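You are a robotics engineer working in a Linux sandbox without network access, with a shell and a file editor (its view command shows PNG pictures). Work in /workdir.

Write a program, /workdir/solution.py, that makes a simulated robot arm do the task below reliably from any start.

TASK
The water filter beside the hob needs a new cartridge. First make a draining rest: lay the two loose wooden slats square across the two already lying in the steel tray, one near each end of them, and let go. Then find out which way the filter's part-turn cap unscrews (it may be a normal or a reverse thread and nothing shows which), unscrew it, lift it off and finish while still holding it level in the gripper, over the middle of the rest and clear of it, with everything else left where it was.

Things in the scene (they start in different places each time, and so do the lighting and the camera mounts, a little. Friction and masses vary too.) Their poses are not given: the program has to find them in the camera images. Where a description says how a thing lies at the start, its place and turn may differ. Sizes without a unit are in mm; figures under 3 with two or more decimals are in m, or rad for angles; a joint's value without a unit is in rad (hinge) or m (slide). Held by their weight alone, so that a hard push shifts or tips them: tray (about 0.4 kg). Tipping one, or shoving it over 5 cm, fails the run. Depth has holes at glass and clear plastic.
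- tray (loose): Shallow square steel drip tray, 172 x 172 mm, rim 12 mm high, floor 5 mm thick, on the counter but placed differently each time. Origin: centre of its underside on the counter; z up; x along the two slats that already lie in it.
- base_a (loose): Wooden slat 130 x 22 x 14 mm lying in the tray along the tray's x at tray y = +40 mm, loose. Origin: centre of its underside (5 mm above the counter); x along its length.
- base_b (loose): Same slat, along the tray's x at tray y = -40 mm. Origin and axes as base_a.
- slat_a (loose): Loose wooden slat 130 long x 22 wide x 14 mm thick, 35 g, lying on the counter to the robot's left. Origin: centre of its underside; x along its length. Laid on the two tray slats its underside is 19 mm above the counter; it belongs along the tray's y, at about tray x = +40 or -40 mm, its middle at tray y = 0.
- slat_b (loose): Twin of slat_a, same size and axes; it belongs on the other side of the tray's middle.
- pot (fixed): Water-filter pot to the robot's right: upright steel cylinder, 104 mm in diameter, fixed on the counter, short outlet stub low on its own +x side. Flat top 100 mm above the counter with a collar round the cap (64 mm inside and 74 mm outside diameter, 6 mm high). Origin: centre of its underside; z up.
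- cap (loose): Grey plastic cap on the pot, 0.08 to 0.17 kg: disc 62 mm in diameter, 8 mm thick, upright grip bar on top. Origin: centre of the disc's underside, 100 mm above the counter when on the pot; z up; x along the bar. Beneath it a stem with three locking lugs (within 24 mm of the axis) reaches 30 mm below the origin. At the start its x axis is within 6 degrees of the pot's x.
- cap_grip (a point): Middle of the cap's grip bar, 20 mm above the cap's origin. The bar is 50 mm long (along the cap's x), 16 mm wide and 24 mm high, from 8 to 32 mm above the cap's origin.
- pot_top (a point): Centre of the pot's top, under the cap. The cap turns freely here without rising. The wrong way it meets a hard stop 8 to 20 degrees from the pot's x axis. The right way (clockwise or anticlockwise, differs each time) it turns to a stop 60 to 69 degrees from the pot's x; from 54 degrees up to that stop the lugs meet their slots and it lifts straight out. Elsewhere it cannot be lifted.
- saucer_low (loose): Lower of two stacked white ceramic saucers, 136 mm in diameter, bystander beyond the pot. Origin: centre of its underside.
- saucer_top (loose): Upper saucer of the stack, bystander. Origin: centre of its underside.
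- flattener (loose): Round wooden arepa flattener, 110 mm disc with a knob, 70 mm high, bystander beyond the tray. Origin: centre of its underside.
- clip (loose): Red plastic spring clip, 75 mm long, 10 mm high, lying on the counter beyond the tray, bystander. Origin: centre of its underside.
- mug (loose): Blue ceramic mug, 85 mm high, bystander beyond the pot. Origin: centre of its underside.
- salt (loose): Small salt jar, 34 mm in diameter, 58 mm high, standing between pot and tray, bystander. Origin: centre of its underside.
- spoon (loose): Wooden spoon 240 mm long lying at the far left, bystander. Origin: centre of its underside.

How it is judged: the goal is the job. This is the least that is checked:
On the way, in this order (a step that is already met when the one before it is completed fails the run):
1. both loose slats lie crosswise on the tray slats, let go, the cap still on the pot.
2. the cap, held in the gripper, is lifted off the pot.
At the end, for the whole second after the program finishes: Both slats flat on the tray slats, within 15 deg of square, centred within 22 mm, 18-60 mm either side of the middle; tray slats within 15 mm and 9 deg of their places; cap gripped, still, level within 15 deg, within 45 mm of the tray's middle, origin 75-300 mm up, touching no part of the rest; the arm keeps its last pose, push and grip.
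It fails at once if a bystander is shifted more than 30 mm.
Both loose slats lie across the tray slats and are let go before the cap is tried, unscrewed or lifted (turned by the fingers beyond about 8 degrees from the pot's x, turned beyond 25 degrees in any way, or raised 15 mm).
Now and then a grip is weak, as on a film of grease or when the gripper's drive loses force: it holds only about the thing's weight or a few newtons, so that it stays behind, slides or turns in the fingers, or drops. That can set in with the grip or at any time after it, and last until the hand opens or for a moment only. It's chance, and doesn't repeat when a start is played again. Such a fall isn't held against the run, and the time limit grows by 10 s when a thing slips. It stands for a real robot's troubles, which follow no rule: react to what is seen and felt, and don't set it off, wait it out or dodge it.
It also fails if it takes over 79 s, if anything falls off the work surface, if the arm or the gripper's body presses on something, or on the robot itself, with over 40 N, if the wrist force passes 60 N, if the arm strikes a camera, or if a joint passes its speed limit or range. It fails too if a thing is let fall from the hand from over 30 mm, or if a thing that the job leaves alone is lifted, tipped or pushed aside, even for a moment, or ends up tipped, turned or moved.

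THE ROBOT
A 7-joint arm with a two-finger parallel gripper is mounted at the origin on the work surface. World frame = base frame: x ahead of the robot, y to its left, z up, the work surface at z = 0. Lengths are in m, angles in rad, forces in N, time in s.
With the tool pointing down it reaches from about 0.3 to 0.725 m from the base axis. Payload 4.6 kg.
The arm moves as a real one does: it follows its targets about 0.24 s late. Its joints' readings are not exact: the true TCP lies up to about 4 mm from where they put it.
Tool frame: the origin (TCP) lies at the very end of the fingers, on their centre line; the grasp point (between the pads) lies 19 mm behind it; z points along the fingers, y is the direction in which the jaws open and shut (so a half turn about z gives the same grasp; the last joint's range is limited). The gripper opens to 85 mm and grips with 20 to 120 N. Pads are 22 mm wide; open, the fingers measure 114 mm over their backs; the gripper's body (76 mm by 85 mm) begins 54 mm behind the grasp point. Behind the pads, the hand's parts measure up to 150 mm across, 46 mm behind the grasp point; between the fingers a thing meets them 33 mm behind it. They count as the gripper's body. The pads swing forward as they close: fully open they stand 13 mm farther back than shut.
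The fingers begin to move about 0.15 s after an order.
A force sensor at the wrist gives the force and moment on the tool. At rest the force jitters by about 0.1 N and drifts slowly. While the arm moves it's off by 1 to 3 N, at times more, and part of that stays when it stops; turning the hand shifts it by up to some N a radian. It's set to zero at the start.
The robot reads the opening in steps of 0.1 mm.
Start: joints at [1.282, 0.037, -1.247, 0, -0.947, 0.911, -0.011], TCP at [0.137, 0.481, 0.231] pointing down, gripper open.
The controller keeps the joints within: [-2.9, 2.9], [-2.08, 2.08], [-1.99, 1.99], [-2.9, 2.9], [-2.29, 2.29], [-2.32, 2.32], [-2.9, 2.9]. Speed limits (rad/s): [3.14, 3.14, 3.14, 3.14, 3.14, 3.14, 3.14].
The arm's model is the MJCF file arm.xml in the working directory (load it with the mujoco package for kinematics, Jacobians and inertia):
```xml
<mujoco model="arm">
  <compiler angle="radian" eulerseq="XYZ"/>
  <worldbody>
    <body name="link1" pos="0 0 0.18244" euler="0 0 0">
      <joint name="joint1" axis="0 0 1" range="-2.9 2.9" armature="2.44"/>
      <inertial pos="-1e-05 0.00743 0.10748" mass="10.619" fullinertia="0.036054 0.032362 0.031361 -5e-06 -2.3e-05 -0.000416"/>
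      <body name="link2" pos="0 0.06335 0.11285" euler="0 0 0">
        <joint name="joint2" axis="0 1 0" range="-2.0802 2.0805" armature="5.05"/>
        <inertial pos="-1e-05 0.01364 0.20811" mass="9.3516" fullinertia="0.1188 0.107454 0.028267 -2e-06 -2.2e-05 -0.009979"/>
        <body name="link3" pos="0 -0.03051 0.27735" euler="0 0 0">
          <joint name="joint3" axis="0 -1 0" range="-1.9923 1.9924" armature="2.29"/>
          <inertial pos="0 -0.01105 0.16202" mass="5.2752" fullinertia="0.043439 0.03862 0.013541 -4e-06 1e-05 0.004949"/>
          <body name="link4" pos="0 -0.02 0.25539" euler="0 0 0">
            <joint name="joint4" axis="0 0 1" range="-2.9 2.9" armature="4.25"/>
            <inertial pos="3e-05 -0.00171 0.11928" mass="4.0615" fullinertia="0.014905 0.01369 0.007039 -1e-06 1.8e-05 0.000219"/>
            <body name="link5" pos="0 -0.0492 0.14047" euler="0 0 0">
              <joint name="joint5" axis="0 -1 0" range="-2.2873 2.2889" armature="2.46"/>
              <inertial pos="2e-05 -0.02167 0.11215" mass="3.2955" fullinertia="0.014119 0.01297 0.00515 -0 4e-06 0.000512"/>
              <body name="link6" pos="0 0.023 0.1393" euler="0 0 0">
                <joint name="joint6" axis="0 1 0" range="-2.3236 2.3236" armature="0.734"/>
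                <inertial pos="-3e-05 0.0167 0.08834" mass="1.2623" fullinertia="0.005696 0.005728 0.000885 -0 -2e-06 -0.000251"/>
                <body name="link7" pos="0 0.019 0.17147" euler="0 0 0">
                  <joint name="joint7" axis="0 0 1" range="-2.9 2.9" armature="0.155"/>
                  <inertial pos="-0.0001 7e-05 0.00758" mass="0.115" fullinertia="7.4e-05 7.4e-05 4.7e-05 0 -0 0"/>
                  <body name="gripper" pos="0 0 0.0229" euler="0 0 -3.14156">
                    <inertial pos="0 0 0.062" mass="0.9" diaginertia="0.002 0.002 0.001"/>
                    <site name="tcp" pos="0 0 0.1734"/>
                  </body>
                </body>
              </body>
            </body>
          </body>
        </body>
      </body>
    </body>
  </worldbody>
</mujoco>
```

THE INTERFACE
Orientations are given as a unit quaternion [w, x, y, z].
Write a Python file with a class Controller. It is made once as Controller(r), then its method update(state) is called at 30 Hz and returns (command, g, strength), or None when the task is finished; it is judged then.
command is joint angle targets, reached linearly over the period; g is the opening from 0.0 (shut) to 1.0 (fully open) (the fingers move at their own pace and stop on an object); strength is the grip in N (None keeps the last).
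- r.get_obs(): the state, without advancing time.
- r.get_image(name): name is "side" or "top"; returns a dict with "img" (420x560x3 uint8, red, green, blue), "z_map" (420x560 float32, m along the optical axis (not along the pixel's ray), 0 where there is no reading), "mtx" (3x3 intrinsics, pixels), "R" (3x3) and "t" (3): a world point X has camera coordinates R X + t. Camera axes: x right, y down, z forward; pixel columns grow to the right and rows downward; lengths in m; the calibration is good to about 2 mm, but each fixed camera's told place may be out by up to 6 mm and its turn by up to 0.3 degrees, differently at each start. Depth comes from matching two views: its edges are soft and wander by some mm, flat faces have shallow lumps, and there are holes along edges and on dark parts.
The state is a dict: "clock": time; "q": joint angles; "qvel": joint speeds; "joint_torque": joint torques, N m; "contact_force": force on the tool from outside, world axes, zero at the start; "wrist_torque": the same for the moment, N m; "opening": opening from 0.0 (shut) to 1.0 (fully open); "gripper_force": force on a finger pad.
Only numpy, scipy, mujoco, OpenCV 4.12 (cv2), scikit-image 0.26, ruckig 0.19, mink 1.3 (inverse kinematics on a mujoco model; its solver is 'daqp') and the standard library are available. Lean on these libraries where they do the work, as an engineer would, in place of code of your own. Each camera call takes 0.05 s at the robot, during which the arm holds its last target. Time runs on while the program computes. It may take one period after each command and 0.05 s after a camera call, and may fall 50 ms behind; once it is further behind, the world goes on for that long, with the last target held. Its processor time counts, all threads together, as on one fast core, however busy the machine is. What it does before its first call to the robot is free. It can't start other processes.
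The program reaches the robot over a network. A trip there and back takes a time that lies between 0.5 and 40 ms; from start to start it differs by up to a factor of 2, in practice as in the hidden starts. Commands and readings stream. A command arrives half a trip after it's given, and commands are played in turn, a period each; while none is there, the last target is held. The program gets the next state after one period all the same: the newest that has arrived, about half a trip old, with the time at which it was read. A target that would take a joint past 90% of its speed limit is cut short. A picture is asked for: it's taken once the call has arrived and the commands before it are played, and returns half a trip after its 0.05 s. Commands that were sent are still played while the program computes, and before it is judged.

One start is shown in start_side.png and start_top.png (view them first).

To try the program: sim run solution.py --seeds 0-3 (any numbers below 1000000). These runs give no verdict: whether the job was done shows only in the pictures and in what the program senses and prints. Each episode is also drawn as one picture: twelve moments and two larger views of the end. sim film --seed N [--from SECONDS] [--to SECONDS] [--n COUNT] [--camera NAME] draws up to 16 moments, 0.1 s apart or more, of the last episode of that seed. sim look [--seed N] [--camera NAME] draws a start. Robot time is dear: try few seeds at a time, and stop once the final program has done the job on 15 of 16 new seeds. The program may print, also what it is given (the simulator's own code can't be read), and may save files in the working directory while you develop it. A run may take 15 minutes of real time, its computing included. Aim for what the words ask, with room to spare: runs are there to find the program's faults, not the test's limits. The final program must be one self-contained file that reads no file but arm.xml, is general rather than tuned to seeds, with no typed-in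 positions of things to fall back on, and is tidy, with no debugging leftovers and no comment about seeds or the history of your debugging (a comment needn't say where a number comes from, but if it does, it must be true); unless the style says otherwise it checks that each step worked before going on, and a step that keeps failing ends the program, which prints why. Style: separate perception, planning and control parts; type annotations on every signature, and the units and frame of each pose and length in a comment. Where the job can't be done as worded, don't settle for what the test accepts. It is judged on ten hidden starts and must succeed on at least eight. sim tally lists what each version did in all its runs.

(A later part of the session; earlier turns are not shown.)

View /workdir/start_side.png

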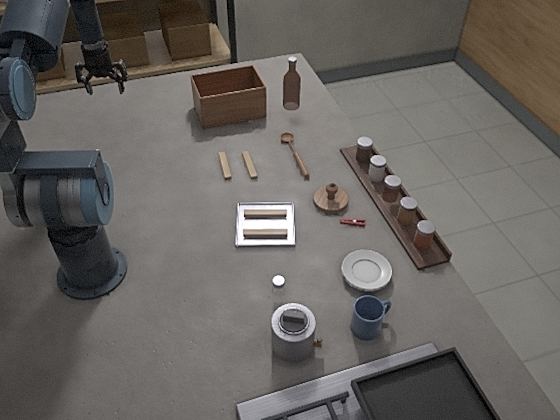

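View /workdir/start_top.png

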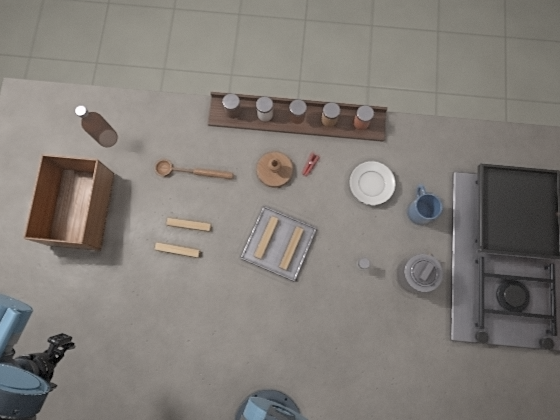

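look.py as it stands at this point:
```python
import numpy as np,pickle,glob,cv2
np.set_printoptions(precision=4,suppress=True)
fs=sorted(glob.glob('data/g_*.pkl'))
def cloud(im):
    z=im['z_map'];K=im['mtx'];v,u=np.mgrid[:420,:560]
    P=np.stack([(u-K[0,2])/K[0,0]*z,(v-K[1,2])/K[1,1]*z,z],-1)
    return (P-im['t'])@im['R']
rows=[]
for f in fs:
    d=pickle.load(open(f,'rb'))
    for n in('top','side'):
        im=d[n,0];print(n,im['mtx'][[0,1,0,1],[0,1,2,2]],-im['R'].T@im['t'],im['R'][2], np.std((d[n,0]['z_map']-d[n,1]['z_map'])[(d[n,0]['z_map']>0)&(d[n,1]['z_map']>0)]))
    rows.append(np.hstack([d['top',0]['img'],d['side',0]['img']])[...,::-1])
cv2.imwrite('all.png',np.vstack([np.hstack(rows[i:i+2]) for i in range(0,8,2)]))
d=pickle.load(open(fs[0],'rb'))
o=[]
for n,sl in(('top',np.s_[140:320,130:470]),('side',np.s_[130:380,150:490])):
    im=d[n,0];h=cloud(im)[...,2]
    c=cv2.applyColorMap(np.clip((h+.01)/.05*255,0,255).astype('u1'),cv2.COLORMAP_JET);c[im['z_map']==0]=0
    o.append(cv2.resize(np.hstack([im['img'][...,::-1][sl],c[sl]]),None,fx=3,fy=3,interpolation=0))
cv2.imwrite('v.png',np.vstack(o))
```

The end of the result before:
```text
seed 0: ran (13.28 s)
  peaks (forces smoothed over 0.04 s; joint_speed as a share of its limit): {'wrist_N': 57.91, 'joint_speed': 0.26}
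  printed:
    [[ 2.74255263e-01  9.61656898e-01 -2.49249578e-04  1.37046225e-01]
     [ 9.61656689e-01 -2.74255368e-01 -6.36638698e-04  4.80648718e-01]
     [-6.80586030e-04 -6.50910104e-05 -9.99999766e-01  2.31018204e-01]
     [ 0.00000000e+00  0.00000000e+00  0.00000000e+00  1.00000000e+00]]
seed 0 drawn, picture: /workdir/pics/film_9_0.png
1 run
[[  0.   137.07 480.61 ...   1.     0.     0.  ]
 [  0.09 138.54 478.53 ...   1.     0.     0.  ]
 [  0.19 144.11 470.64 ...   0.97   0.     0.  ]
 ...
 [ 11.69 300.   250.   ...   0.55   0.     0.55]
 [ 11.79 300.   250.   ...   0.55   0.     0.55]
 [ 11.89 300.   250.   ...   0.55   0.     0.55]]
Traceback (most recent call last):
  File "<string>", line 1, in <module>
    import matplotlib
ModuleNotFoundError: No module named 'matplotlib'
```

```bash
cd /workdir; python -c "
import pickle,numpy as np
np.set_printoptions(precision=2,suppress=True,linewidth=200,threshold=10**6)
L=np.array(pickle.load(open('data/probe.pkl','rb')));L[:,1:7]*=1000
print(L[::3,:16])"
```

```text
[[  0.   137.07 480.61 231.   137.05 480.65 231.02   0.     0.     0.    -0.    -0.    -0.     1.     0.     0.  ]
 [  0.09 138.54 478.53 229.81 137.05 480.65 231.02  -0.1   -0.07   0.12  -0.01  -0.01  -0.     1.     0.     0.  ]
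 [  0.19 144.11 470.64 225.34 137.05 480.63 231.01  -0.09   0.41  -0.13   0.01   0.01  -0.     0.97   0.     0.  ]
 [  0.29 155.03 455.19 216.55 138.01 479.82 230.34  -0.09  -0.01  -0.01   0.03   0.03   0.     0.82   0.     0.  ]
 [  0.39 171.25 432.24 203.52 141.5  475.05 227.58  -1.72   0.59   1.17   0.04   0.03  -0.     0.65   0.     0.  ]
 [  0.49 191.69 403.31 187.09 148.99 464.61 221.73  -0.3    1.25   0.82   0.05   0.05   0.01   0.47   0.     0.  ]
 [  0.59 214.61 370.87 168.66 161.31 448.12 212.42  -2.43   1.2   -0.71   0.05   0.03   0.     0.28   0.     0.  ]
 [  0.69 237.9  337.9  149.93 178.23 425.41 199.59  -1.94   1.4    0.16   0.04   0.05  -0.01   0.1    0.     0.  ]
 [  0.79 259.38 307.49 132.66 198.63 397.86 183.94  -1.38   1.15  -1.07   0.02   0.01  -0.     0.     0.     0.  ]
 [  0.89 277.16 282.33 118.36 220.68 367.64 166.65  -0.92  -1.01  -1.76   0.01  -0.01   0.     0.     0.     0.  ]
 [  0.99 289.91 264.29 108.11 242.28 337.35 149.26  -0.17   0.55  -0.98  -0.01  -0.02  -0.01   0.     0.     0.  ]
 [  1.09 297.19 253.97 102.26 261.49 309.63 133.35  -0.09  -0.23  -0.29  -0.03  -0.02  -0.01   0.     0.     0.  ]
 [  1.19 299.8  250.29 100.16 276.87 286.72 120.29   0.73  -0.59  -0.59  -0.04  -0.03  -0.     0.     0.     0.  ]
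 [  1.29 300.   250.    99.94 287.61 270.03 110.88  -0.83  -1.05  -0.48  -0.04  -0.02   0.01   0.     0.     0.  ]
 [  1.39 300.   250.    96.73 293.8  259.65 105.15   0.11   0.47  -0.84  -0.03  -0.02  -0.01   0.     0.     0.  ]
 [  1.49 300.   250.    85.99 296.87 254.48 102.19   0.19   0.16  -0.05  -0.01  -0.01   0.01   0.     0.     0.  ]
 [  1.59 300.   250.    68.11 298.66 252.38  99.15  -0.29   0.56   0.58   0.01  -0.01  -0.     0.     0.     0.  ]
 [  1.69 300.   250.    46.85 299.67 251.63  92.39  -0.16  -0.26   0.13   0.     0.01   0.01   0.     0.     0.  ]
 [  1.79 300.   250.    27.31 300.09 251.27  79.72  -1.08   0.55   0.01  -0.01   0.    -0.01   0.     0.     0.  ]
 [  1.89 300.   250.    13.94 300.28 251.09  62.59   1.19   0.25   0.41   0.02  -0.    -0.01   0.     0.     0.  ]
 [  1.99 300.   250.     8.47 300.31 250.94  44.23   0.19   0.61  -0.2    0.01  -0.     0.01   0.     0.     0.  ]
 [  2.09 300.   250.     8.   300.2  250.74  28.48  -0.03   0.29  -0.82   0.01  -0.     0.     0.     0.     0.  ]
 [  2.19 300.   250.     8.   300.06 250.55  17.99  -0.6    0.14  -0.72   0.02   0.    -0.     0.     0.     0.  ]
 [  2.29 300.   250.     8.   300.05 250.48  12.63  -0.05   0.64  -0.12   0.01   0.02   0.01   0.     0.     0.  ]
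 [  2.39 300.   250.     8.   300.13 250.51  10.22  -0.24  -0.14  -0.73   0.01  -0.     0.     0.     0.     0.  ]
 [  2.49 300.   250.     8.   300.17 250.54   9.15  -0.32  -0.04  -0.48  -0.     0.01   0.     0.     0.     0.  ]
 [  2.59 300.   250.     8.   300.16 250.53   8.64  -0.11   0.1   -0.21   0.    -0.     0.     0.     0.     0.  ]
 [  2.69 300.   250.     8.   300.14 250.51   8.39   0.02   0.13  -0.19   0.    -0.01  -0.     0.     0.     0.  ]
 [  2.79 300.   250.     8.   300.11 250.49   8.27   0.06   0.24  -0.23  -0.    -0.01  -0.01   0.     0.     0.  ]
 [  2.89 300.   250.     8.   300.09 250.47   8.2   -0.02  -0.19  -0.11   0.    -0.01  -0.     0.     0.     0.  ]
 [  2.99 300.   250.     8.   300.08 250.46   8.16  -0.04   0.05  -0.21   0.    -0.    -0.     0.     0.     0.  ]
 [  3.09 300.   250.     7.87 300.07 250.45   8.14   0.12   0.25  -0.14  -0.    -0.     0.01   0.     0.     0.  ]
 [  3.19 300.   250.     7.47 300.07 250.45   8.13   0.17  -0.05  -0.3   -0.    -0.01  -0.01   0.     0.     0.  ]
 [  3.29 300.   250.     7.07 300.07 250.45   8.05  -0.01   0.11  -0.22   0.01  -0.     0.     0.     0.     0.  ]
 [  3.39 300.   250.     6.67 300.07 250.45   7.81   0.     0.01   0.06   0.    -0.     0.     0.     0.     0.  ]
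 [  3.49 300.   250.     6.27 300.06 250.44   7.48  -0.17   0.31  -0.05   0.01   0.    -0.01   0.     0.     0.  ]
 [  3.59 300.   250.     5.87 300.06 250.44   7.12  -0.3    0.39  -0.09   0.01   0.01   0.01   0.     0.     0.  ]
 [  3.69 300.   250.     5.47 300.06 250.44   6.73  -0.19   0.06  -0.21  -0.     0.01   0.     0.     0.     0.  ]
 [  3.79 300.   250.     5.07 300.06 250.44   6.34  -0.12   0.04  -0.07   0.02  -0.     0.01   0.     0.     0.  ]
 [  3.89 300.   250.     4.67 300.06 250.44   5.94  -0.1    0.13  -0.31  -0.     0.01  -0.     0.     0.     0.  ]
 [  3.99 300.   250.     4.27 300.06 250.44   5.54  -0.21   0.48   0.08   0.02   0.01  -0.     0.     0.     0.  ]
 [  4.09 300.   250.     3.87 300.06 250.44   5.14  -0.21   0.34  -0.02   0.02   0.     0.     0.     0.     0.  ]
 [  4.19 300.   250.     3.47 300.06 250.44   4.74  -0.18   0.09   0.02   0.01   0.    -0.01   0.     0.     0.  ]
 [  4.29 300.   250.     3.07 300.06 250.44   4.34  -0.17   0.3   -0.16   0.02  -0.01   0.     0.     0.     0.  ]
 [  4.39 300.   250.     2.67 300.06 250.44   3.94  -0.25   0.23  -0.24   0.01   0.01  -0.     0.     0.     0.  ]
 [  4.49 300.   250.     2.27 300.06 250.44   3.54  -0.14   0.36  -0.36   0.01   0.01   0.     0.     0.     0.  ]
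 [  4.59 300.   250.     1.87 300.06 250.44   3.15   0.1    0.17  -0.24   0.    -0.    -0.     0.     0.     0.  ]
 [  4.69 300.   250.     1.47 300.06 250.44   2.74  -0.35  -0.04   0.03   0.     0.     0.01   0.     0.     0.  ]
 [  4.79 300.   250.     1.07 300.06 250.44   2.34  -0.27  -0.02  -0.17   0.01   0.    -0.01   0.     0.     0.  ]
 [  4.89 300.   250.     0.67 300.06 250.44   1.94  -0.07   0.1   -0.07   0.01   0.01   0.     0.     0.     0.  ]
 [  4.99 300.   250.     0.27 300.06 250.44   1.54   0.06  -0.02  -0.05   0.     0.    -0.01   0.     0.     0.  ]
 [  5.09 300.   250.    -0.13 300.06 250.44   1.14  -0.22   0.17  -0.27   0.02   0.01  -0.     0.     0.     0.  ]
 [  5.19 300.   250.    -0.53 300.06 250.44   0.74  -0.36  -0.31  -0.01  -0.     0.02   0.01   0.     0.     0.  ]
 [  5.29 300.   250.    -0.93 300.06 250.44   0.34  -0.18  -0.12   0.1    0.     0.01  -0.     0.     0.     0.  ]
 [  5.39 300.   250.    -1.33 300.06 250.44  -0.06  -0.31   0.27  -0.08   0.01  -0.     0.     0.     0.     0.  ]
 [  5.49 300.   250.    -1.73 300.06 250.45  -0.46  -0.05  -0.12   0.24  -0.    -0.01   0.01   0.     0.     0.  ]
 [  5.59 300.   250.    -2.13 300.06 250.44  -0.86  -0.49   0.17   0.02   0.02  -0.    -0.     0.     0.     0.  ]
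 [  5.69 300.   250.    -2.53 300.06 250.44  -1.26  -0.13  -0.02   0.19   0.     0.     0.01   0.     0.     0.  ]
 [  5.79 300.   250.    -2.8  300.07 250.45  -1.42  -2.23  -1.98  12.83  -0.32   0.46  -0.01   0.     6.32   0.  ]
 [  5.89 300.   250.    -2.8  300.09 250.46  -1.46  -4.61  -4.06  23.39  -0.78   0.88   0.     0.    11.69   0.  ]
 [  5.99 300.   250.    -2.8  300.1  250.47  -1.48  -5.84  -5.28  30.11  -1.08   1.15  -0.01   0.    15.19   0.  ]
 [  6.09 300.   250.    -2.8  300.11 250.47  -1.49  -6.5   -6.33  33.48  -1.22   1.28  -0.01   0.    16.76   0.  ]
 [  6.19 300.   250.    -2.8  300.11 250.47  -1.5   -7.07  -6.42  34.59  -1.25   1.37  -0.01   0.    17.44   0.  ]
 [  6.29 300.   250.    -2.8  300.12 250.47  -1.5   -7.49  -6.39  35.4   -1.21   1.45  -0.02   0.    17.74   0.  ]
 [  6.39 300.   250.    -2.8  300.12 250.47  -1.5   -7.48  -6.44  35.75  -1.23   1.45  -0.01   0.    17.87   0.  ]
 [  6.49 300.   250.    -2.8  300.12 250.47  -1.5   -7.41  -6.3   35.72  -1.24   1.46  -0.01   0.    17.93   0.  ]
 [  6.59 300.   250.    -2.8  300.12 250.47  -1.5   -7.49  -6.21  35.77  -1.24   1.47  -0.02   0.    17.94   0.  ]
 [  6.69 300.   250.    -2.8  300.12 250.47  -1.5   -7.55  -6.32  35.89  -1.24   1.48  -0.     0.    17.94   0.  ]
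 [  6.79 300.   250.    -2.72 300.12 250.47  -1.5   -7.44  -6.28  35.85  -1.24   1.46  -0.02   0.    17.94   0.  ]
 [  6.89 300.   250.     0.31 300.12 250.47  -1.5   -7.46  -6.47  36.1   -1.23   1.48  -0.02   0.    17.94   0.  ]
 [  6.99 300.   250.     6.87 300.12 250.47  -1.5   -7.34  -6.23  35.94  -1.23   1.47  -0.02   0.    17.94   0.  ]
 [  7.09 300.   250.    11.47 300.18 250.53  -1.2   -0.76   0.02  -0.34  -0.     0.03  -0.     0.     0.     0.  ]
 [  7.19 300.   250.    12.   300.09 250.45   2.01  -0.04   0.45   0.38   0.01   0.    -0.     0.     0.     0.55]
 [  7.29 300.   250.    12.   299.97 250.35   6.56  -0.49  -0.01  -0.36  -0.01  -0.     0.     0.     0.     0.55]
 [  7.39 300.   250.    12.   300.15 250.5    9.5   -0.21   0.26   0.66   0.01   0.01   0.01   0.03   0.     0.55]
 [  7.49 300.   250.    12.   300.14 250.49  10.89   0.05   0.17   0.15   0.    -0.01  -0.01   0.2    0.     0.55]
 [  7.59 300.   250.    12.   300.09 250.45  11.52   0.18   0.22  -0.18   0.02  -0.    -0.01   0.37   0.     0.55]
 [  7.69 300.   250.    12.   300.08 250.44  11.81   0.33   0.47  -0.11   0.01  -0.    -0.     0.54   0.     0.55]
 [  7.79 300.   250.    12.   300.07 250.43  11.96   0.3    0.44  -0.39   0.01  -0.    -0.01   0.55   0.     0.55]
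 [  7.89 300.   250.    12.   300.07 250.43  12.04   0.37   0.32  -0.23   0.02  -0.01  -0.01   0.55   0.     0.55]
 [  7.99 300.   250.    12.   300.07 250.43  12.08   0.2    0.18  -0.33   0.    -0.01  -0.     0.55   0.     0.55]
 [  8.09 300.   250.    12.   300.07 250.43  12.1    0.25   0.46  -0.22   0.    -0.01   0.01   0.55   0.     0.55]
 [  8.19 300.   250.    11.73 300.07 250.43  12.11   0.34   0.39  -0.09   0.01  -0.01  -0.     0.55   0.     0.55]
 [  8.29 300.   250.    10.93 300.07 250.43  12.11   0.28   0.39  -0.34   0.01  -0.02  -0.01   0.55   0.     0.55]
 [  8.39 300.   250.    10.13 300.07 250.43  12.11   0.18   0.19  -0.19   0.01  -0.02  -0.01   0.55   0.     0.55]
 [  8.49 300.   250.     9.33 300.07 250.43  12.11   0.41   0.34  -0.22   0.01  -0.02  -0.     0.55   0.     0.55]
 [  8.59 300.   250.     8.53 300.01 250.38  11.68   0.12   0.25  -0.34   0.01  -0.01   0.     0.55   0.     0.55]
 [  8.69 300.   250.     7.73 300.13 250.48  10.71  -0.14   0.11  -0.13   0.01   0.01  -0.     0.55   0.     0.55]
 [  8.79 300.   250.     6.93 300.08 250.44   9.69   0.33   0.17  -0.15   0.01  -0.    -0.01   0.55   0.     0.55]
 [  8.89 300.   250.     6.13 300.05 250.42   8.75  -0.22   0.02  -0.01   0.01   0.01  -0.01   0.55   0.     0.55]
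 [  8.99 300.   250.     5.33 300.05 250.42   7.87  -0.25  -0.2    0.43   0.     0.01   0.01   0.55   0.     0.55]
 [  9.09 300.   250.     4.53 300.05 250.42   7.02  -0.61  -0.21   0.23  -0.01   0.01   0.01   0.55   0.     0.55]
 [  9.19 300.   250.     3.73 300.05 250.42   6.2   -0.15  -0.34   0.12   0.    -0.01   0.     0.55   0.     0.55]
 [  9.29 300.   250.     2.93 300.06 250.42   5.39   0.1   -0.02  -0.03   0.01   0.    -0.     0.55   0.     0.55]
 [  9.39 300.   250.     2.13 300.06 250.43   4.58  -0.34   0.21   0.18   0.01   0.01  -0.     0.55   0.     0.55]
 [  9.49 300.   250.     1.33 300.06 250.43   3.77  -0.26   0.02  -0.     0.01   0.    -0.     0.55   0.     0.55]
 [  9.59 300.   250.     0.53 300.06 250.43   2.97   0.21  -0.06   0.27  -0.     0.01   0.     0.55   0.     0.55]
 [  9.69 300.   250.    -0.27 300.07 250.43   2.17   0.07  -0.09   0.05  -0.01   0.02   0.     0.55   0.     0.55]
 [  9.79 300.   250.    -1.07 300.07 250.43   1.37  -0.3    0.04   0.06   0.     0.01   0.     0.55   0.     0.55]
 [  9.89 300.   250.    -1.87 300.07 250.43   0.57  -0.47  -0.2    0.14   0.     0.     0.01   0.55   0.     0.55]
 [  9.99 300.   250.    -2.67 300.07 250.43  -0.23  -0.4    0.19   0.07  -0.     0.01   0.01   0.55   0.     0.55]
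 [ 10.09 300.   250.    -3.47 300.07 250.43  -1.03  -0.08   0.12   0.26   0.01   0.     0.     0.55   0.     0.55]
 [ 10.19 300.   250.    -4.27 300.07 250.44  -1.83   0.03   0.56   0.33   0.     0.     0.     0.55   0.     0.55]
 [ 10.29 300.   250.    -5.07 300.07 250.44  -2.63   0.    -0.27   0.14  -0.     0.01   0.     0.55   0.     0.55]
 [ 10.39 300.   250.    -5.87 300.07 250.44  -3.43  -0.04   0.22  -0.22   0.01   0.01  -0.     0.55   0.     0.55]
 [ 10.49 300.   250.    -6.13 300.09 250.46  -3.91  -3.88  -2.32  20.13  -0.31   1.25   0.08   0.55  10.07   0.55]
 [ 10.59 300.   250.    -6.13 300.12 250.49  -4.02  -7.21  -4.15  37.45  -0.59   2.35   0.16   0.55  18.64   0.55]
 [ 10.69 300.   250.    -6.13 300.13 250.5   -4.08  -9.64  -5.98  48.29  -0.88   2.99   0.18   0.55  24.01   0.55]
 [ 10.79 300.   250.    -6.13 300.14 250.51  -4.1  -10.86  -7.19  52.98  -1.09   3.22   0.16   0.55  26.45   0.55]
 [ 10.89 300.   250.    -6.13 300.14 250.51  -4.11 -11.29  -7.69  55.38  -1.19   3.33   0.16   0.55  27.52   0.55]
 [ 10.99 300.   250.    -5.05 300.14 250.51  -4.11 -11.62  -7.68  55.95  -1.22   3.37   0.15   0.55  27.98   0.55]
 [ 11.09 300.   250.     5.65 300.14 250.51  -4.11 -11.54  -7.74  56.39  -1.24   3.38   0.18   0.55  28.1    0.55]
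 [ 11.19 300.   250.    25.43 300.16 250.51  -3.94  -8.27  -6.07  26.58  -1.07   2.21   0.21   0.55  13.39   0.55]
 [ 11.29 300.   250.    43.16 300.36 250.65  -0.05  -0.68  -0.28  -1.04   0.01   0.    -0.01   0.55   0.     0.55]
 [ 11.39 300.   250.    49.85 299.94 250.3   12.49  -0.28  -0.3   -0.72   0.01   0.     0.     0.55   0.     0.55]
 [ 11.49 300.   250.    50.   300.37 250.65  28.02  -0.35   0.7   -1.8    0.01   0.01  -0.     0.55   0.     0.55]
 [ 11.59 300.   250.    50.   300.63 250.85  39.5   -0.48   0.54   0.77   0.01   0.01   0.     0.55   0.     0.55]
 [ 11.69 300.   250.    50.   300.47 250.72  45.31  -0.26  -0.6    0.91  -0.01   0.01  -0.     0.55   0.     0.55]
 [ 11.79 300.   250.    50.   300.22 250.52  47.88  -0.04  -0.06  -0.27   0.01   0.     0.     0.55   0.     0.55]
 [ 11.89 300.   250.    50.   300.09 250.42  49.03   0.43  -0.31  -0.5    0.01  -0.01  -0.     0.55   0.     0.55]]
```

```bash
cd /workdir; cat > p_head.py <<'E'
"""Lay two slats across the tray, then unscrew the filter cap and hold it over them.

Lengths are in m, angles in rad, forces in N and times in s.  Positions are in the world
frame (x ahead, y left, z up, counter at z = 0) and a yaw is a turn about world z from
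world x, unless a comment says otherwise.
"""
from __future__ import annotations

from collections.abc import Callable, Generator
from dataclasses import dataclass, replace
from typing import Any

import cv2
import mink
import mujoco
import numpy as np
import ruckig
from scipy import ndimage, optimize
from scipy.spatial.transform import Rotation

Array = np.ndarray
DEG = np.pi / 180

# Sizes of the things, m.
SLAT_LENGTH, SLAT_WIDTH, SLAT_THICK = 0.130, 0.022, 0.014
SLAT_OFFSET = 0.040                  # from the tray's middle to a slat's centre line
TRAY_HALF, TRAY_FLOOR = 0.086, 0.005
BASE_TOP = TRAY_FLOOR + SLAT_THICK   # world z of the tray slats' tops
REST_TOP = BASE_TOP + SLAT_THICK     # world z of the laid slats' tops
POT_RADIUS, POT_TOP = 0.052, 0.100
COLLAR_RADIUS, COLLAR_HEIGHT = 0.037, 0.006
DISC_RADIUS, DISC_THICK = 0.031, 0.008
BAR_LENGTH, BAR_WIDTH = 0.050, 0.016
BAR_TOP = 0.032                      # above the cap's origin
STEM_LENGTH = 0.030                  # below the cap's origin


class StepFailed(Exception):
    """A step of the job cannot be completed; the message says why."""


def heading(yaw: float) -> Array:
    """Horizontal unit vector (world xy) at a yaw."""
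    return np.array([np.cos(yaw), np.sin(yaw)])


def fold(angle: float) -> float:
    """The angle reduced to +-90 degrees, for things that look the same after a half turn."""
    return (angle + np.pi / 2) % np.pi - np.pi / 2


def patch(along: Array, across: Array) -> Array:
    """All combinations of two sets of coordinates, as (n, 2) points."""
    return np.stack(np.meshgrid(along, across, indexing="ij"), -1).reshape(-1, 2)


def placed(local: Array, xy: Array, yaw: float) -> Array:
    """World xy of points given in a frame at `xy` (world) turned by `yaw`."""
    return xy + local @ np.stack([heading(yaw), heading(yaw + np.pi / 2)])


E
cat > p_perc.py <<'E'
# ----------------------------------------------------------------------------------------
# Perception
# ----------------------------------------------------------------------------------------

CELL = 0.002                         # side of a cell in the overhead maps, m
MAP_X = np.arange(0.20, 0.80, CELL)  # world x of the maps' rows: the counter within reach
MAP_Y = np.arange(-0.56, 0.56, CELL)  # world y of the maps' columns
MAP_XY = patch(MAP_X, MAP_Y)
MAP_SHAPE = (len(MAP_X), len(MAP_Y))


@dataclass(frozen=True)
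class Slat:
    xy: Array      # middle of the upper face, world, m
    yaw: float     # of the long axis
    top: float     # world z of the upper face at its middle, m
    slope: float   # rise of the upper face per length along the long axis


@dataclass(frozen=True)
class Pose:
    xy: Array      # world, m
    yaw: float     # of the thing's x axis


class View:
    """Pictures of a still scene from one camera, averaged, with the camera's pose."""

    def __init__(self, shots: list[dict[str, Array]], earlier: View | None = None) -> None:
        self.rgb = np.mean([s["img"] for s in shots], axis=0, dtype=np.float32)
        depths = np.stack([s["z_map"] for s in shots])
        readings = (depths > 0).sum(0)
        self.valid = readings > 0
        self.depth = depths.sum(0) / np.maximum(readings, 1)
        self.mtx = shots[0]["mtx"]
        rows, cols = np.indices(self.depth.shape)
        self.rays = np.dstack([cols, rows, np.ones_like(rows)]) @ np.linalg.inv(self.mtx).T
        if earlier is None:
            self.rot = shots[0]["R"]                    # world to camera
            self.eye = -self.rot.T @ shots[0]["t"]      # camera's place, world, m
            self._level()
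        else:
            self.rot, self.eye = earlier.rot, earlier.eye
        self.cloud = self._points()                     # per pixel, world, m
        self.height = np.where(self.valid, self.cloud[..., 2], np.nan)

    def _points(self) -> Array:
        return (self.rays * self.depth[..., None]) @ self.rot + self.eye

    def _level(self) -> None:
        """Correct the camera's tilt and height so that the counter lies at z = 0."""
        points = self._points()[self.valid][::5]
        points = points[in_map(points) & (np.abs(points[:, 2]) < 0.025)]
        design = np.c_[points[:, :2] - self.eye[:2], np.ones(len(points))]
        plane = np.array([0.0, 0.0, np.median(points[:, 2])])
        for band in (0.010, 0.007, 0.005, 0.005):
            near = np.abs(design @ plane - points[:, 2]) < band
            plane = np.linalg.lstsq(design[near], points[near, 2], rcond=None)[0]
        self.rot = self.rot @ Rotation.from_rotvec([-plane[1], plane[0], 0.0]).as_matrix().T
        self.eye = self.eye - [0.0, 0.0, plane[2]]

    def sample(self, image: Array, xy: Array, z: float | Array) -> Array:
        """Values of a one-channel image where the world points (xy, z) appear in it."""
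        points = np.column_stack([xy, np.broadcast_to(z, len(xy))])
        u, v, w = self.mtx @ self.rot @ (points - self.eye).T
        return ndimage.map_coordinates(image, [v / w, u / w], order=1, mode="nearest")

    def height_at(self, xy: Array, z: float) -> float:
        """Median world z seen along the lines of sight to the points (xy, z); nan if none."""
        seen = self.sample(self.height, xy, z)
        seen = seen[np.isfinite(seen)]
        return float(np.median(seen)) if len(seen) else np.nan

    def woodiness(self) -> Array:
        """Per pixel: how much more yellow than the counter it is, relative to its light."""
        counter = in_map(self.cloud) & (np.abs(self.height) < 0.004)
        red, green, blue = np.moveaxis(self.rgb / np.median(self.rgb[counter], axis=0), -1, 0)
        return np.clip(np.minimum(red - blue, 2.0 * (green - blue)), 0.0, None)


def in_map(points: Array) -> Array:
    """Which world points lie over the mapped part of the counter."""
    x, y = points[..., 0], points[..., 1]
    return (x > MAP_X[0]) & (x < MAP_X[-1]) & (y > MAP_Y[0]) & (y < MAP_Y[-1])


def fit_pose(score: Callable[[Array, float], float], guess: Pose) -> Pose:
    """The planar pose near a guess with the highest score."""
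    start = np.r_[guess.xy, guess.yaw]
    step = np.array([0.002, 0.002, 3 * DEG])

    def cost(steps: Array) -> float:
        pose = start + steps * step
        return -score(pose[:2], pose[2])

    best = optimize.minimize(cost, np.zeros(3), method="Nelder-Mead", options={
        "initial_simplex": np.vstack([np.zeros(3), np.eye(3)]), "xatol": 0.05, "fatol": np.inf})
    pose = start + best.x * step
    return Pose(pose[:2], fold(pose[2]))


def outline(length: float, width: float, margin: float) -> Array:
    """Points `margin` outside the edges of a rectangle, in its own frame, m."""
    along = np.linspace(-0.45, 0.45, 24) * length
    across = np.linspace(-0.3, 0.3, 5) * width
    sides = np.array([-1.0, 1.0])
    return np.vstack([patch(along, sides * (width / 2 + margin)),
                      patch(sides * (length / 2 + margin), across)])


def slat_guesses(view: View, wood: Array) -> list[Pose]:
    """Places where a slat-shaped filter responds to the wood colour, best first."""
    overhead = view.sample(wood, MAP_XY, BASE_TOP).reshape(MAP_SHAPE)
    overhead = cv2.resize(overhead, None, fx=0.5, fy=0.5, interpolation=cv2.INTER_AREA)
    reach = np.arange(-20, 21) * 2 * CELL
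    yaws = np.arange(-90, 90, 6) * DEG
    responses = []
    for yaw in yaws:
        along, across = np.abs(placed(patch(reach, reach), np.zeros(2), -yaw)).T
        inside = (along < SLAT_LENGTH / 2) & (across < SLAT_WIDTH / 2)
        around = (along < SLAT_LENGTH / 2 + 0.010) & (across < SLAT_WIDTH / 2 + 0.010) & ~inside
        kernel = (inside / inside.sum() - around / around.sum()).reshape(len(reach), -1)
        responses.append(cv2.filter2D(overhead, -1, kernel))
    responses = np.array(responses)
    peaks = responses == ndimage.maximum_filter(responses, (7, 7, 7), mode="wrap")
    peaks &= responses > 0.3 * responses.max()
    ranked = np.argwhere(peaks)[np.argsort(-responses[peaks])][:10]
    return [Pose(np.array([MAP_X[2 * i], MAP_Y[2 * j]]) + CELL / 2, yaws[k]) for k, i, j in ranked]


def fit_slat(view: View, wood: Array, guess: Pose, top: float) -> Pose:
    """Fit the outline of a slat's upper face, at world z `top`, to the wood colour."""
    inner = outline(SLAT_LENGTH, SLAT_WIDTH, -0.003)
    rim = np.vstack([inner, outline(SLAT_LENGTH, SLAT_WIDTH, 0.003)])
    signs = np.repeat([1.0, -1.0], len(inner))
    return fit_pose(lambda xy, yaw: signs @ view.sample(wood, placed(rim, xy, yaw), top), guess)


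def find_slats(view: View) -> list[Slat]:
    """The slats in the overhead view, the clearest first."""
    wood = view.woodiness()
    slats: list[Slat] = []
    for guess in slat_guesses(view, wood):
        pose = fit_slat(view, wood, guess, BASE_TOP)
        ends = [view.height_at(placed(patch(np.linspace(0.015, 0.055, 12) * end, [-0.003, 0.003]),
                                      pose.xy, pose.yaw), BASE_TOP) for end in (-1, 1)]
        top = float(np.mean(ends))
        face = view.sample(wood, placed(patch(np.linspace(-0.058, 0.058, 20), [-0.004, 0.004]), pose.xy, pose.yaw), BASE_TOP)
        grey = view.sample(view.rgb[...,1], placed(patch(np.linspace(-0.058, 0.058, 20), [-0.004, 0.004]), pose.xy, pose.yaw), BASE_TOP)
        red = view.sample(view.rgb[...,0], placed(patch(np.linspace(-0.058, 0.058, 20), [-0.004, 0.004]), pose.xy, pose.yaw), BASE_TOP)
        out = view.sample(wood, placed(outline(SLAT_LENGTH, SLAT_WIDTH, 0.005), pose.xy, pose.yaw), BASE_TOP)
        print('   ',pose.xy, round(pose.yaw/DEG), np.round(ends,4), np.percentile(face,[10,50]), np.percentile(out,[50,70]), np.median(grey).round(), np.median(grey/red).round(2))
        slats.append(Slat(pose.xy, pose.yaw, top, (ends[1] - ends[0]) / 0.070))
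    return slats


def find_cap(view: View) -> Pose:
    """The cap on the pot, roughly: a bar-high ridge in the middle of a pot-high disc."""
    height = np.nan_to_num(view.height)
    ridge = np.abs(height - POT_TOP - BAR_TOP) < 0.012
    labels, _ = ndimage.label(ridge & in_map(view.cloud))
    ring = 0.040 * heading(np.linspace(0, 2 * np.pi, 32, endpoint=False)).T
    for label in np.flatnonzero(np.bincount(labels.ravel())[1:] > 40) + 1:
        points = view.cloud[labels == label][:, :2]
        centre = points.mean(0)
        spread, axes = np.linalg.eigh(np.cov(points.T))
        length, width = np.sqrt(12 * spread[::-1])
        on_lid = np.abs(view.sample(height, centre + ring, POT_TOP) - POT_TOP) < 0.014
        if abs(length - BAR_LENGTH) < 0.015 and width < 2 * BAR_WIDTH and on_lid.mean() > 0.6:
            return Pose(centre, fold(np.arctan2(axes[1, 1], axes[0, 1])))
    raise StepFailed("the cap is not to be seen on the pot")


def fit_cap(view: View, guess: Pose) -> Pose:
    """Refine the cap's pose on the edges of the pot's top, the cap's disc and the bar."""
    grey = np.log(view.rgb.mean(-1) + 1.0)

    def contrast(inner: Array, outer: Array, z: float) -> float:
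        step = view.sample(grey, inner, z) - view.sample(grey, outer, z)
        return float(np.minimum(np.abs(step), 0.15).mean())

    circle = heading(np.linspace(0, 2 * np.pi, 72, endpoint=False)).T
    bar_in, bar_out = (outline(BAR_LENGTH, BAR_WIDTH, margin) for margin in (-0.002, 0.002))

    def score(xy: Array, yaw: float) -> float:
        return (contrast(xy + (POT_RADIUS - 0.002) * circle, xy + (POT_RADIUS + 0.002) * circle, POT_TOP)
                + contrast(placed(bar_in, xy, yaw), placed(bar_out, xy, yaw), POT_TOP + BAR_TOP))

    return fit_pose(score, guess)


E
cat p_head.py p_perc.py > perc.py; cat > t1.py <<'E'
from perc import *
import pickle,glob,time
np.set_printoptions(precision=4,suppress=True)
ims=[]
for f in sorted(glob.glob('data/g_*.pkl')):
    d=pickle.load(open(f,'rb'));t=time.process_time()
    T,S=[View([d[n,k] for k in range(3)]) for n in('top','side')]
    t1=time.process_time();sl=find_slats(T);t2=time.process_time()
    w=S.woodiness();wt=T.woodiness()
    for s in sl[:4]:
        z=.014 if s.top<.0165 else .019
        a=fit_slat(T,wt,s,z);b=fit_slat(S,w,s,z);print('  diff',(b.xy-a.xy)*1e3,fold(b.yaw-a.yaw)/DEG)
    c=find_cap(T);a=fit_cap(T,c)
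    try: c2=find_cap(S)
    except StepFailed: print('no side');c2=c
    b=fit_cap(S,c2)
    print('cap',c.xy,np.array([c.yaw,a.yaw,c2.yaw,b.yaw])/DEG,(a.xy-c.xy)*1e3,(b.xy-c2.xy)*1e3,(b.xy-a.xy)*1e3,t1-t,t2-t1)
    ims.append(np.hstack([wt[130:330,100:400],w[110:310,150:450]]))
cv2.imwrite('v.png',np.clip(np.vstack([np.hstack(ims[i:i+2]) for i in range(0,8,2)])*400,0,255).astype('u1'))
E
OMP_NUM_THREADS=1 python t1.py
```

View /workdir/v.png

```text
    [0.575  0.1364] -22 [0.0183 0.0189] [0.2341 0.2537] [0.0108 0.0897] 176.0 0.85
    [0.545  0.0632] -22 [0.0182 0.0169] [0.2328 0.2451] [0.0086 0.0772] 177.0 0.85
    [0.6525 0.2894] -90 [0.0169 0.0178] [0.197  0.2529] [0.0403 0.0432] 126.0 0.78
    [0.5065 0.378 ] 85 [0.0134 0.0132] [0.238  0.2561] [0.0637 0.1243] 178.0 0.84
    [0.566  0.3023] 63 [0.0141 0.0123] [0.2056 0.2722] [0.0763 0.1304] 182.0 0.86
    [0.7938 0.0968] 1 [ 0.0179 -0.0003] [0.0032 0.219 ] [0.1136 0.1681] 119.0 0.79
    [0.7272 0.0853] 19 [0.0011 0.0179] [0.0027 0.2601] [0.076  0.1511] 123.0 0.76
    [0.729  0.0429] -60 [0.0133 0.0132] [0.0239 0.2713] [0.1337 0.2219] 116.0 0.75
    [0.6466 0.3941] -85 [0.0042 0.005 ] [0.0738 0.1491] [0.0354 0.1274] 116.0 0.84
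    [0.8039 0.0516] -67 [ 0.021  -0.0005] [0.0059 0.2752] [0.0918 0.2225] 118.0 0.75
  diff [-1.0252 -4.0024] 0.4152795711113102
  diff [-0.322  -2.9416] 0.12630502006471975
  diff [-2.8047 -9.5176] 0.19363377903818338
  diff [-2.7203 -5.2704] 0.23848153607150882
cap [ 0.4743 -0.3682] [-32.235  -30.6796 -29.061  -28.7774] [1.329  0.6821] [-3.7002  3.9063] [-0.5967 -3.015 ] 0.04427164699999997 0.120984596
    [ 0.4405 -0.0574] 12 [0.0175 0.0216] [0.3544 0.3725] [0.0247 0.0588] 175.0 0.86
    [0.4254 0.0201] 12 [0.0181 0.0187] [0.3519 0.3697] [0.0256 0.0369] 179.0 0.86
    [0.4801 0.2297] -85 [0.013  0.0134] [0.3298 0.3524] [0.0797 0.1787] 172.0 0.86
    [0.57   0.3691] 77 [0.0157 0.0127] [0.3182 0.3331] [0.0924 0.163 ] 190.0 0.88
    [0.6753 0.2804] 78 [0.0146 0.016 ] [0.1697 0.2019] [0.0441 0.0523] 120.0 0.8
  diff [  6.4408 -11.3394] -0.348658605691236
  diff [  6.4431 -11.4536] -1.1030918968328007
  diff [  8.7244 -10.5342] 0.2301276119698564
  diff [  8.5636 -10.9334] 0.25712238488004485
cap [ 0.506  -0.3618] [26.9368 28.4821 31.9312 29.1089] [-0.4839  0.1017] [ 0.9493 -0.0528] [  5.0073 -10.2488] 0.03795033500000006 0.10516782999999996
    [ 0.4743 -0.0152] -23 [0.0186 0.0188] [0.2743 0.2869] [0.0042 0.0438] 171.0 0.86
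    [0.5049 0.0583] -23 [0.0202 0.0188] [0.2644 0.286 ] [0.0074 0.0489] 178.0 0.87
    [0.3724 0.2811] 88 [0.0124 0.0106] [0.2422 0.2692] [0.0602 0.1534] 175.0 0.88
    [0.5339 0.3592] -80 [0.0108 0.0127] [0.2393 0.265 ] [0.0727 0.1764] 165.0 0.86
    [0.6811 0.2611] 89 [0.0171 0.0164] [0.1843 0.2042] [0.0297 0.0356] 120.0 0.81
    [0.7194 0.1125] 37 [0.0147 0.0485] [0.1131 0.2393] [0.2205 0.2422] 113.0 0.78
  diff [-1.7109 -3.1747] -0.8555174708209635
  diff [-2.5081 -3.9632] 0.1732058554640254
  diff [-7.5638 -4.3384] 0.7732760293634202
  diff [-0.6818 -5.6623] 0.23490655542883418
cap [ 0.5148 -0.3786] [-3.769  -5.3167 -6.4267 -7.5235] [-0.3326  1.1645] [-0.1153  0.0489] [-1.4596 -1.0925] 0.02734986099999992 0.10696740100000002
    [ 0.4786 -0.0257] -7 [0.0167 0.0175] [0.3304 0.3401] [0.0522 0.1336] 155.0 0.86
    [ 0.4678 -0.104 ] -7 [0.0193 0.0162] [0.3298 0.3419] [0.0413 0.1235] 157.0 0.86
    [0.3163 0.3798] -71 [0.0144 0.0118] [0.3186 0.3471] [0.0894 0.1212] 141.0 0.84
    [0.5687 0.2174] -80 [0.0125 0.0134] [0.3008 0.3237] [0.079  0.1638] 160.0 0.86
    [0.675  0.2712] 67 [0.016  0.0159] [0.2725 0.3272] [0.0522 0.0559] 99.0 0.76
    [0.7158 0.1183] -3 [-0.0011  0.0169] [0.0035 0.3415] [0.099 0.213] 109.0 0.77
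    [0.7127 0.3693] 73 [0.0072 0.0052] [0.1093 0.1994] [0.0672 0.1511] 105.0 0.81
    [0.7096 0.049 ] -75 [0.0177 0.0008] [0.0031 0.3652] [0.1249 0.2679] 102.0 0.75
    [0.7425 0.071 ] -43 [0.0171 0.0155] [0.1802 0.3533] [0.3381 0.3928] 100.0 0.74
    [0.7754 0.0539] 86 [-0.      0.0191] [0.0041 0.3377] [0.0896 0.2131] 106.0 0.77
  diff [-2.5904 -4.1636] 0.06670723245470911
  diff [-1.5618 -3.8696] 0.26649918800503736
  diff [-3.85   -7.8455] 0.29457410455507577
  diff [-3.2675 -5.6286] 0.8485792717959441
cap [ 0.5467 -0.3441] [-31.327  -25.5943 -27.4155 -23.0843] [0.294  0.0536] [-3.574   1.4471] [-1.1711 -0.9635] 0.02547600900000002 0.122750158
    [ 0.4643 -0.0323] 9 [0.0176 0.0165] [0.2912 0.3094] [0.0133 0.0314] 165.0 0.85
    [0.4512 0.0462] 9 [0.0185 0.0195] [0.2698 0.3015] [0.0134 0.0322] 167.0 0.85
    [0.5826 0.239 ] -89 [0.0134 0.013 ] [0.264  0.2868] [0.0731 0.1793] 157.0 0.85
    [0.6885 0.2464] -90 [0.0154 0.0205] [0.2173 0.2882] [0.0539 0.0576] 124.0 0.79
    [0.3788 0.2983] -76 [0.0126 0.0109] [0.2315 0.2515] [0.0641 0.1616] 160.0 0.85
    [0.7401 0.1247] 56 [0.0172 0.0147] [0.0394 0.3469] [0.3191 0.346 ] 121.0 0.75
    [0.7931 0.1076] -57 [ 0.0171 -0.0002] [0.     0.2934] [0.1049 0.2108] 123.0 0.78
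    [0.7956 0.11  ] 64 [ 0.0158 -0.0019] [0.     0.2613] [0.0798 0.1902] 121.0 0.78
    [0.7233 0.0711] -70 [0.0159 0.0005] [0.0053 0.2921] [0.1017 0.2269] 120.0 0.78
    [0.6875 0.355 ] -87 [0.0037 0.0061] [0.0746 0.1379] [0.0503 0.1518] 109.0 0.82
  diff [-1.939  -9.1599] 1.1236998635310684
  diff [-1.7445 -9.6709] 1.0517831893950087
  diff [-4.1232 -9.8431] 0.3946166145599268
  diff [ -5.6839 -12.9079] -0.8708366629167474
cap [ 0.5747 -0.3209] [-21.2003 -17.7762 -17.4324 -15.8854] [ 3.3073 -0.5201] [ 0.5916 -0.1183] [-0.5134 -5.4778] 0.023007649000000185 0.11899052499999985
    [ 0.4748 -0.034 ] -13 [0.0192 0.018 ] [0.3023 0.3123] [0.0366 0.1151] 170.0 0.85
    [0.5631 0.3363] 89 [0.016  0.0143] [0.3076 0.328 ] [0.0762 0.1371] 176.0 0.85
    [0.441  0.2161] 67 [0.0125 0.013 ] [0.2942 0.3091] [0.0786 0.1463] 179.0 0.86
    [ 0.4566 -0.1111] -14 [0.0199 0.0188] [0.28   0.2976] [0.0341 0.1043] 175.0 0.86
    [0.6627 0.2674] -84 [0.0153 0.0165] [0.1779 0.2138] [0.0329 0.0466] 115.0 0.79
    [0.7306 0.1318] 31 [0.018  0.0194] [0.1512 0.2544] [0.2188 0.2584] 112.0 0.75
    [0.7063 0.1596] 33 [0.0171 0.0054] [0.0112 0.2182] [0.0726 0.1894] 123.0 0.79
    [0.6973 0.1125] -66 [0.0184 0.0134] [0.0245 0.2452] [0.1541 0.217 ] 115.0 0.77
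  diff [0.3952 2.0987] 0.7625411410882735
  diff [-0.2299  0.1793] -1.0203280817588418
  diff [-2.8251  1.313 ] -0.15554714110237275
  diff [0.5163 1.8857] 0.5657595658034155
cap [ 0.4398 -0.2835] [-22.8545 -18.5595 -19.341  -20.6722] [1.6552 1.0476] [-2.0053  1.646 ] [-0.8955  4.3572] 0.025885069999999955 0.11263066300000002
    [0.4501 0.1654] 6 [0.0181 0.0186] [0.2641 0.2789] [0.0134 0.0323] 154.0 0.85
    [0.4589 0.0869] 6 [0.0192 0.0186] [0.2699 0.2843] [0.0163 0.0212] 144.0 0.84
    [0.3524 0.3147] -87 [0.0124 0.0124] [0.2658 0.2793] [0.0662 0.1436] 164.0 0.85
    [0.7222 0.2914] -75 [0.0161 0.0162] [0.2415 0.311 ] [0.0602 0.065 ] 126.0 0.8
    [0.6426 0.183 ] 84 [0.0117 0.013 ] [0.2398 0.2733] [0.0748 0.1844] 162.0 0.86
    [0.7357 0.1397] 25 [0.0181 0.0016] [0.0017 0.3218] [0.1038 0.2078] 125.0 0.79
    [0.7285 0.117 ] 36 [0.0174 0.0158] [0.0733 0.3754] [0.3224 0.3726] 120.0 0.77
    [0.7274 0.0558] -36 [ 0.0169 -0.    ] [0.0182 0.3413] [0.1404 0.2615] 118.0 0.78
    [0.6919 0.3931] -71 [0.0027 0.0063] [0.1248 0.1789] [0.0493 0.1466] 113.0 0.83
    [0.7356 0.14  ] -36 [0.001  0.0183] [0.0069 0.3187] [0.1037 0.2182] 123.0 0.79
  diff [ 2.5243 -6.3176] 0.3528780450723116
  diff [ 1.2238 -6.3522] -0.02938479863533915
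  diff [-0.66   -7.8507] -0.463327260766869
  diff [ 3.5599 -6.885 ] -1.6731102793903097
cap [ 0.5285 -0.3351] [-12.6065  -9.7821  -6.7175 -13.1079] [ 0.8666 -1.0737] [-0.7308 -0.3794] [-0.3759 -3.4485] 0.024000758999999983 0.12111116700000002
    [0.5063 0.1154] 3 [0.0189 0.0153] [0.2703 0.2883] [0.0095 0.0211] 168.0 0.88
    [0.5076 0.0351] 2 [0.0175 0.0203] [0.2673 0.2831] [0.0128 0.0494] 164.0 0.88
    [0.5636 0.2716] -83 [0.014  0.0133] [0.2351 0.2534] [0.0678 0.1621] 167.0 0.89
    [0.3184 0.295 ] -81 [0.0139 0.0118] [0.2264 0.282 ] [0.0846 0.1157] 161.0 0.89
    [0.6423 0.2459] 87 [0.0175 0.0176] [0.193  0.2544] [0.0457 0.0522] 113.0 0.81
    [0.7199 0.139 ] 53 [0.0157 0.0143] [0.0239 0.2842] [0.1483 0.2359] 127.0 0.81
    [0.7891 0.1133] 55 [0.0172 0.002 ] [0.     0.2596] [0.0873 0.2015] 119.0 0.8
    [0.6445 0.35  ] -88 [0.0046 0.0063] [0.0728 0.1445] [0.0447 0.1282] 112.0 0.84
    [0.7465 0.1024] -41 [0.018  0.0151] [0.0754 0.2817] [0.2468 0.2948] 116.0 0.79
    [0.7903 0.1231] -54 [ 0.0177 -0.0008] [0.     0.2475] [0.0799 0.1776] 127.0 0.82
  diff [-4.8343 -9.8772] -0.5874825582397435
  diff [-2.303  -9.1238] 1.494020754734241
  diff [ -3.6616 -11.7657] 0.24271528368205134
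  diff [ -6.8911 -11.7866] -4.430344790556016
cap [ 0.4915 -0.3901] [-24.5131 -21.7695 -23.0437 -19.791 ] [-0.0506 -1.2417] [0.4086 0.5353] [ 1.6169 -6.6661] 0.024158598999999947 0.11404927399999987
```

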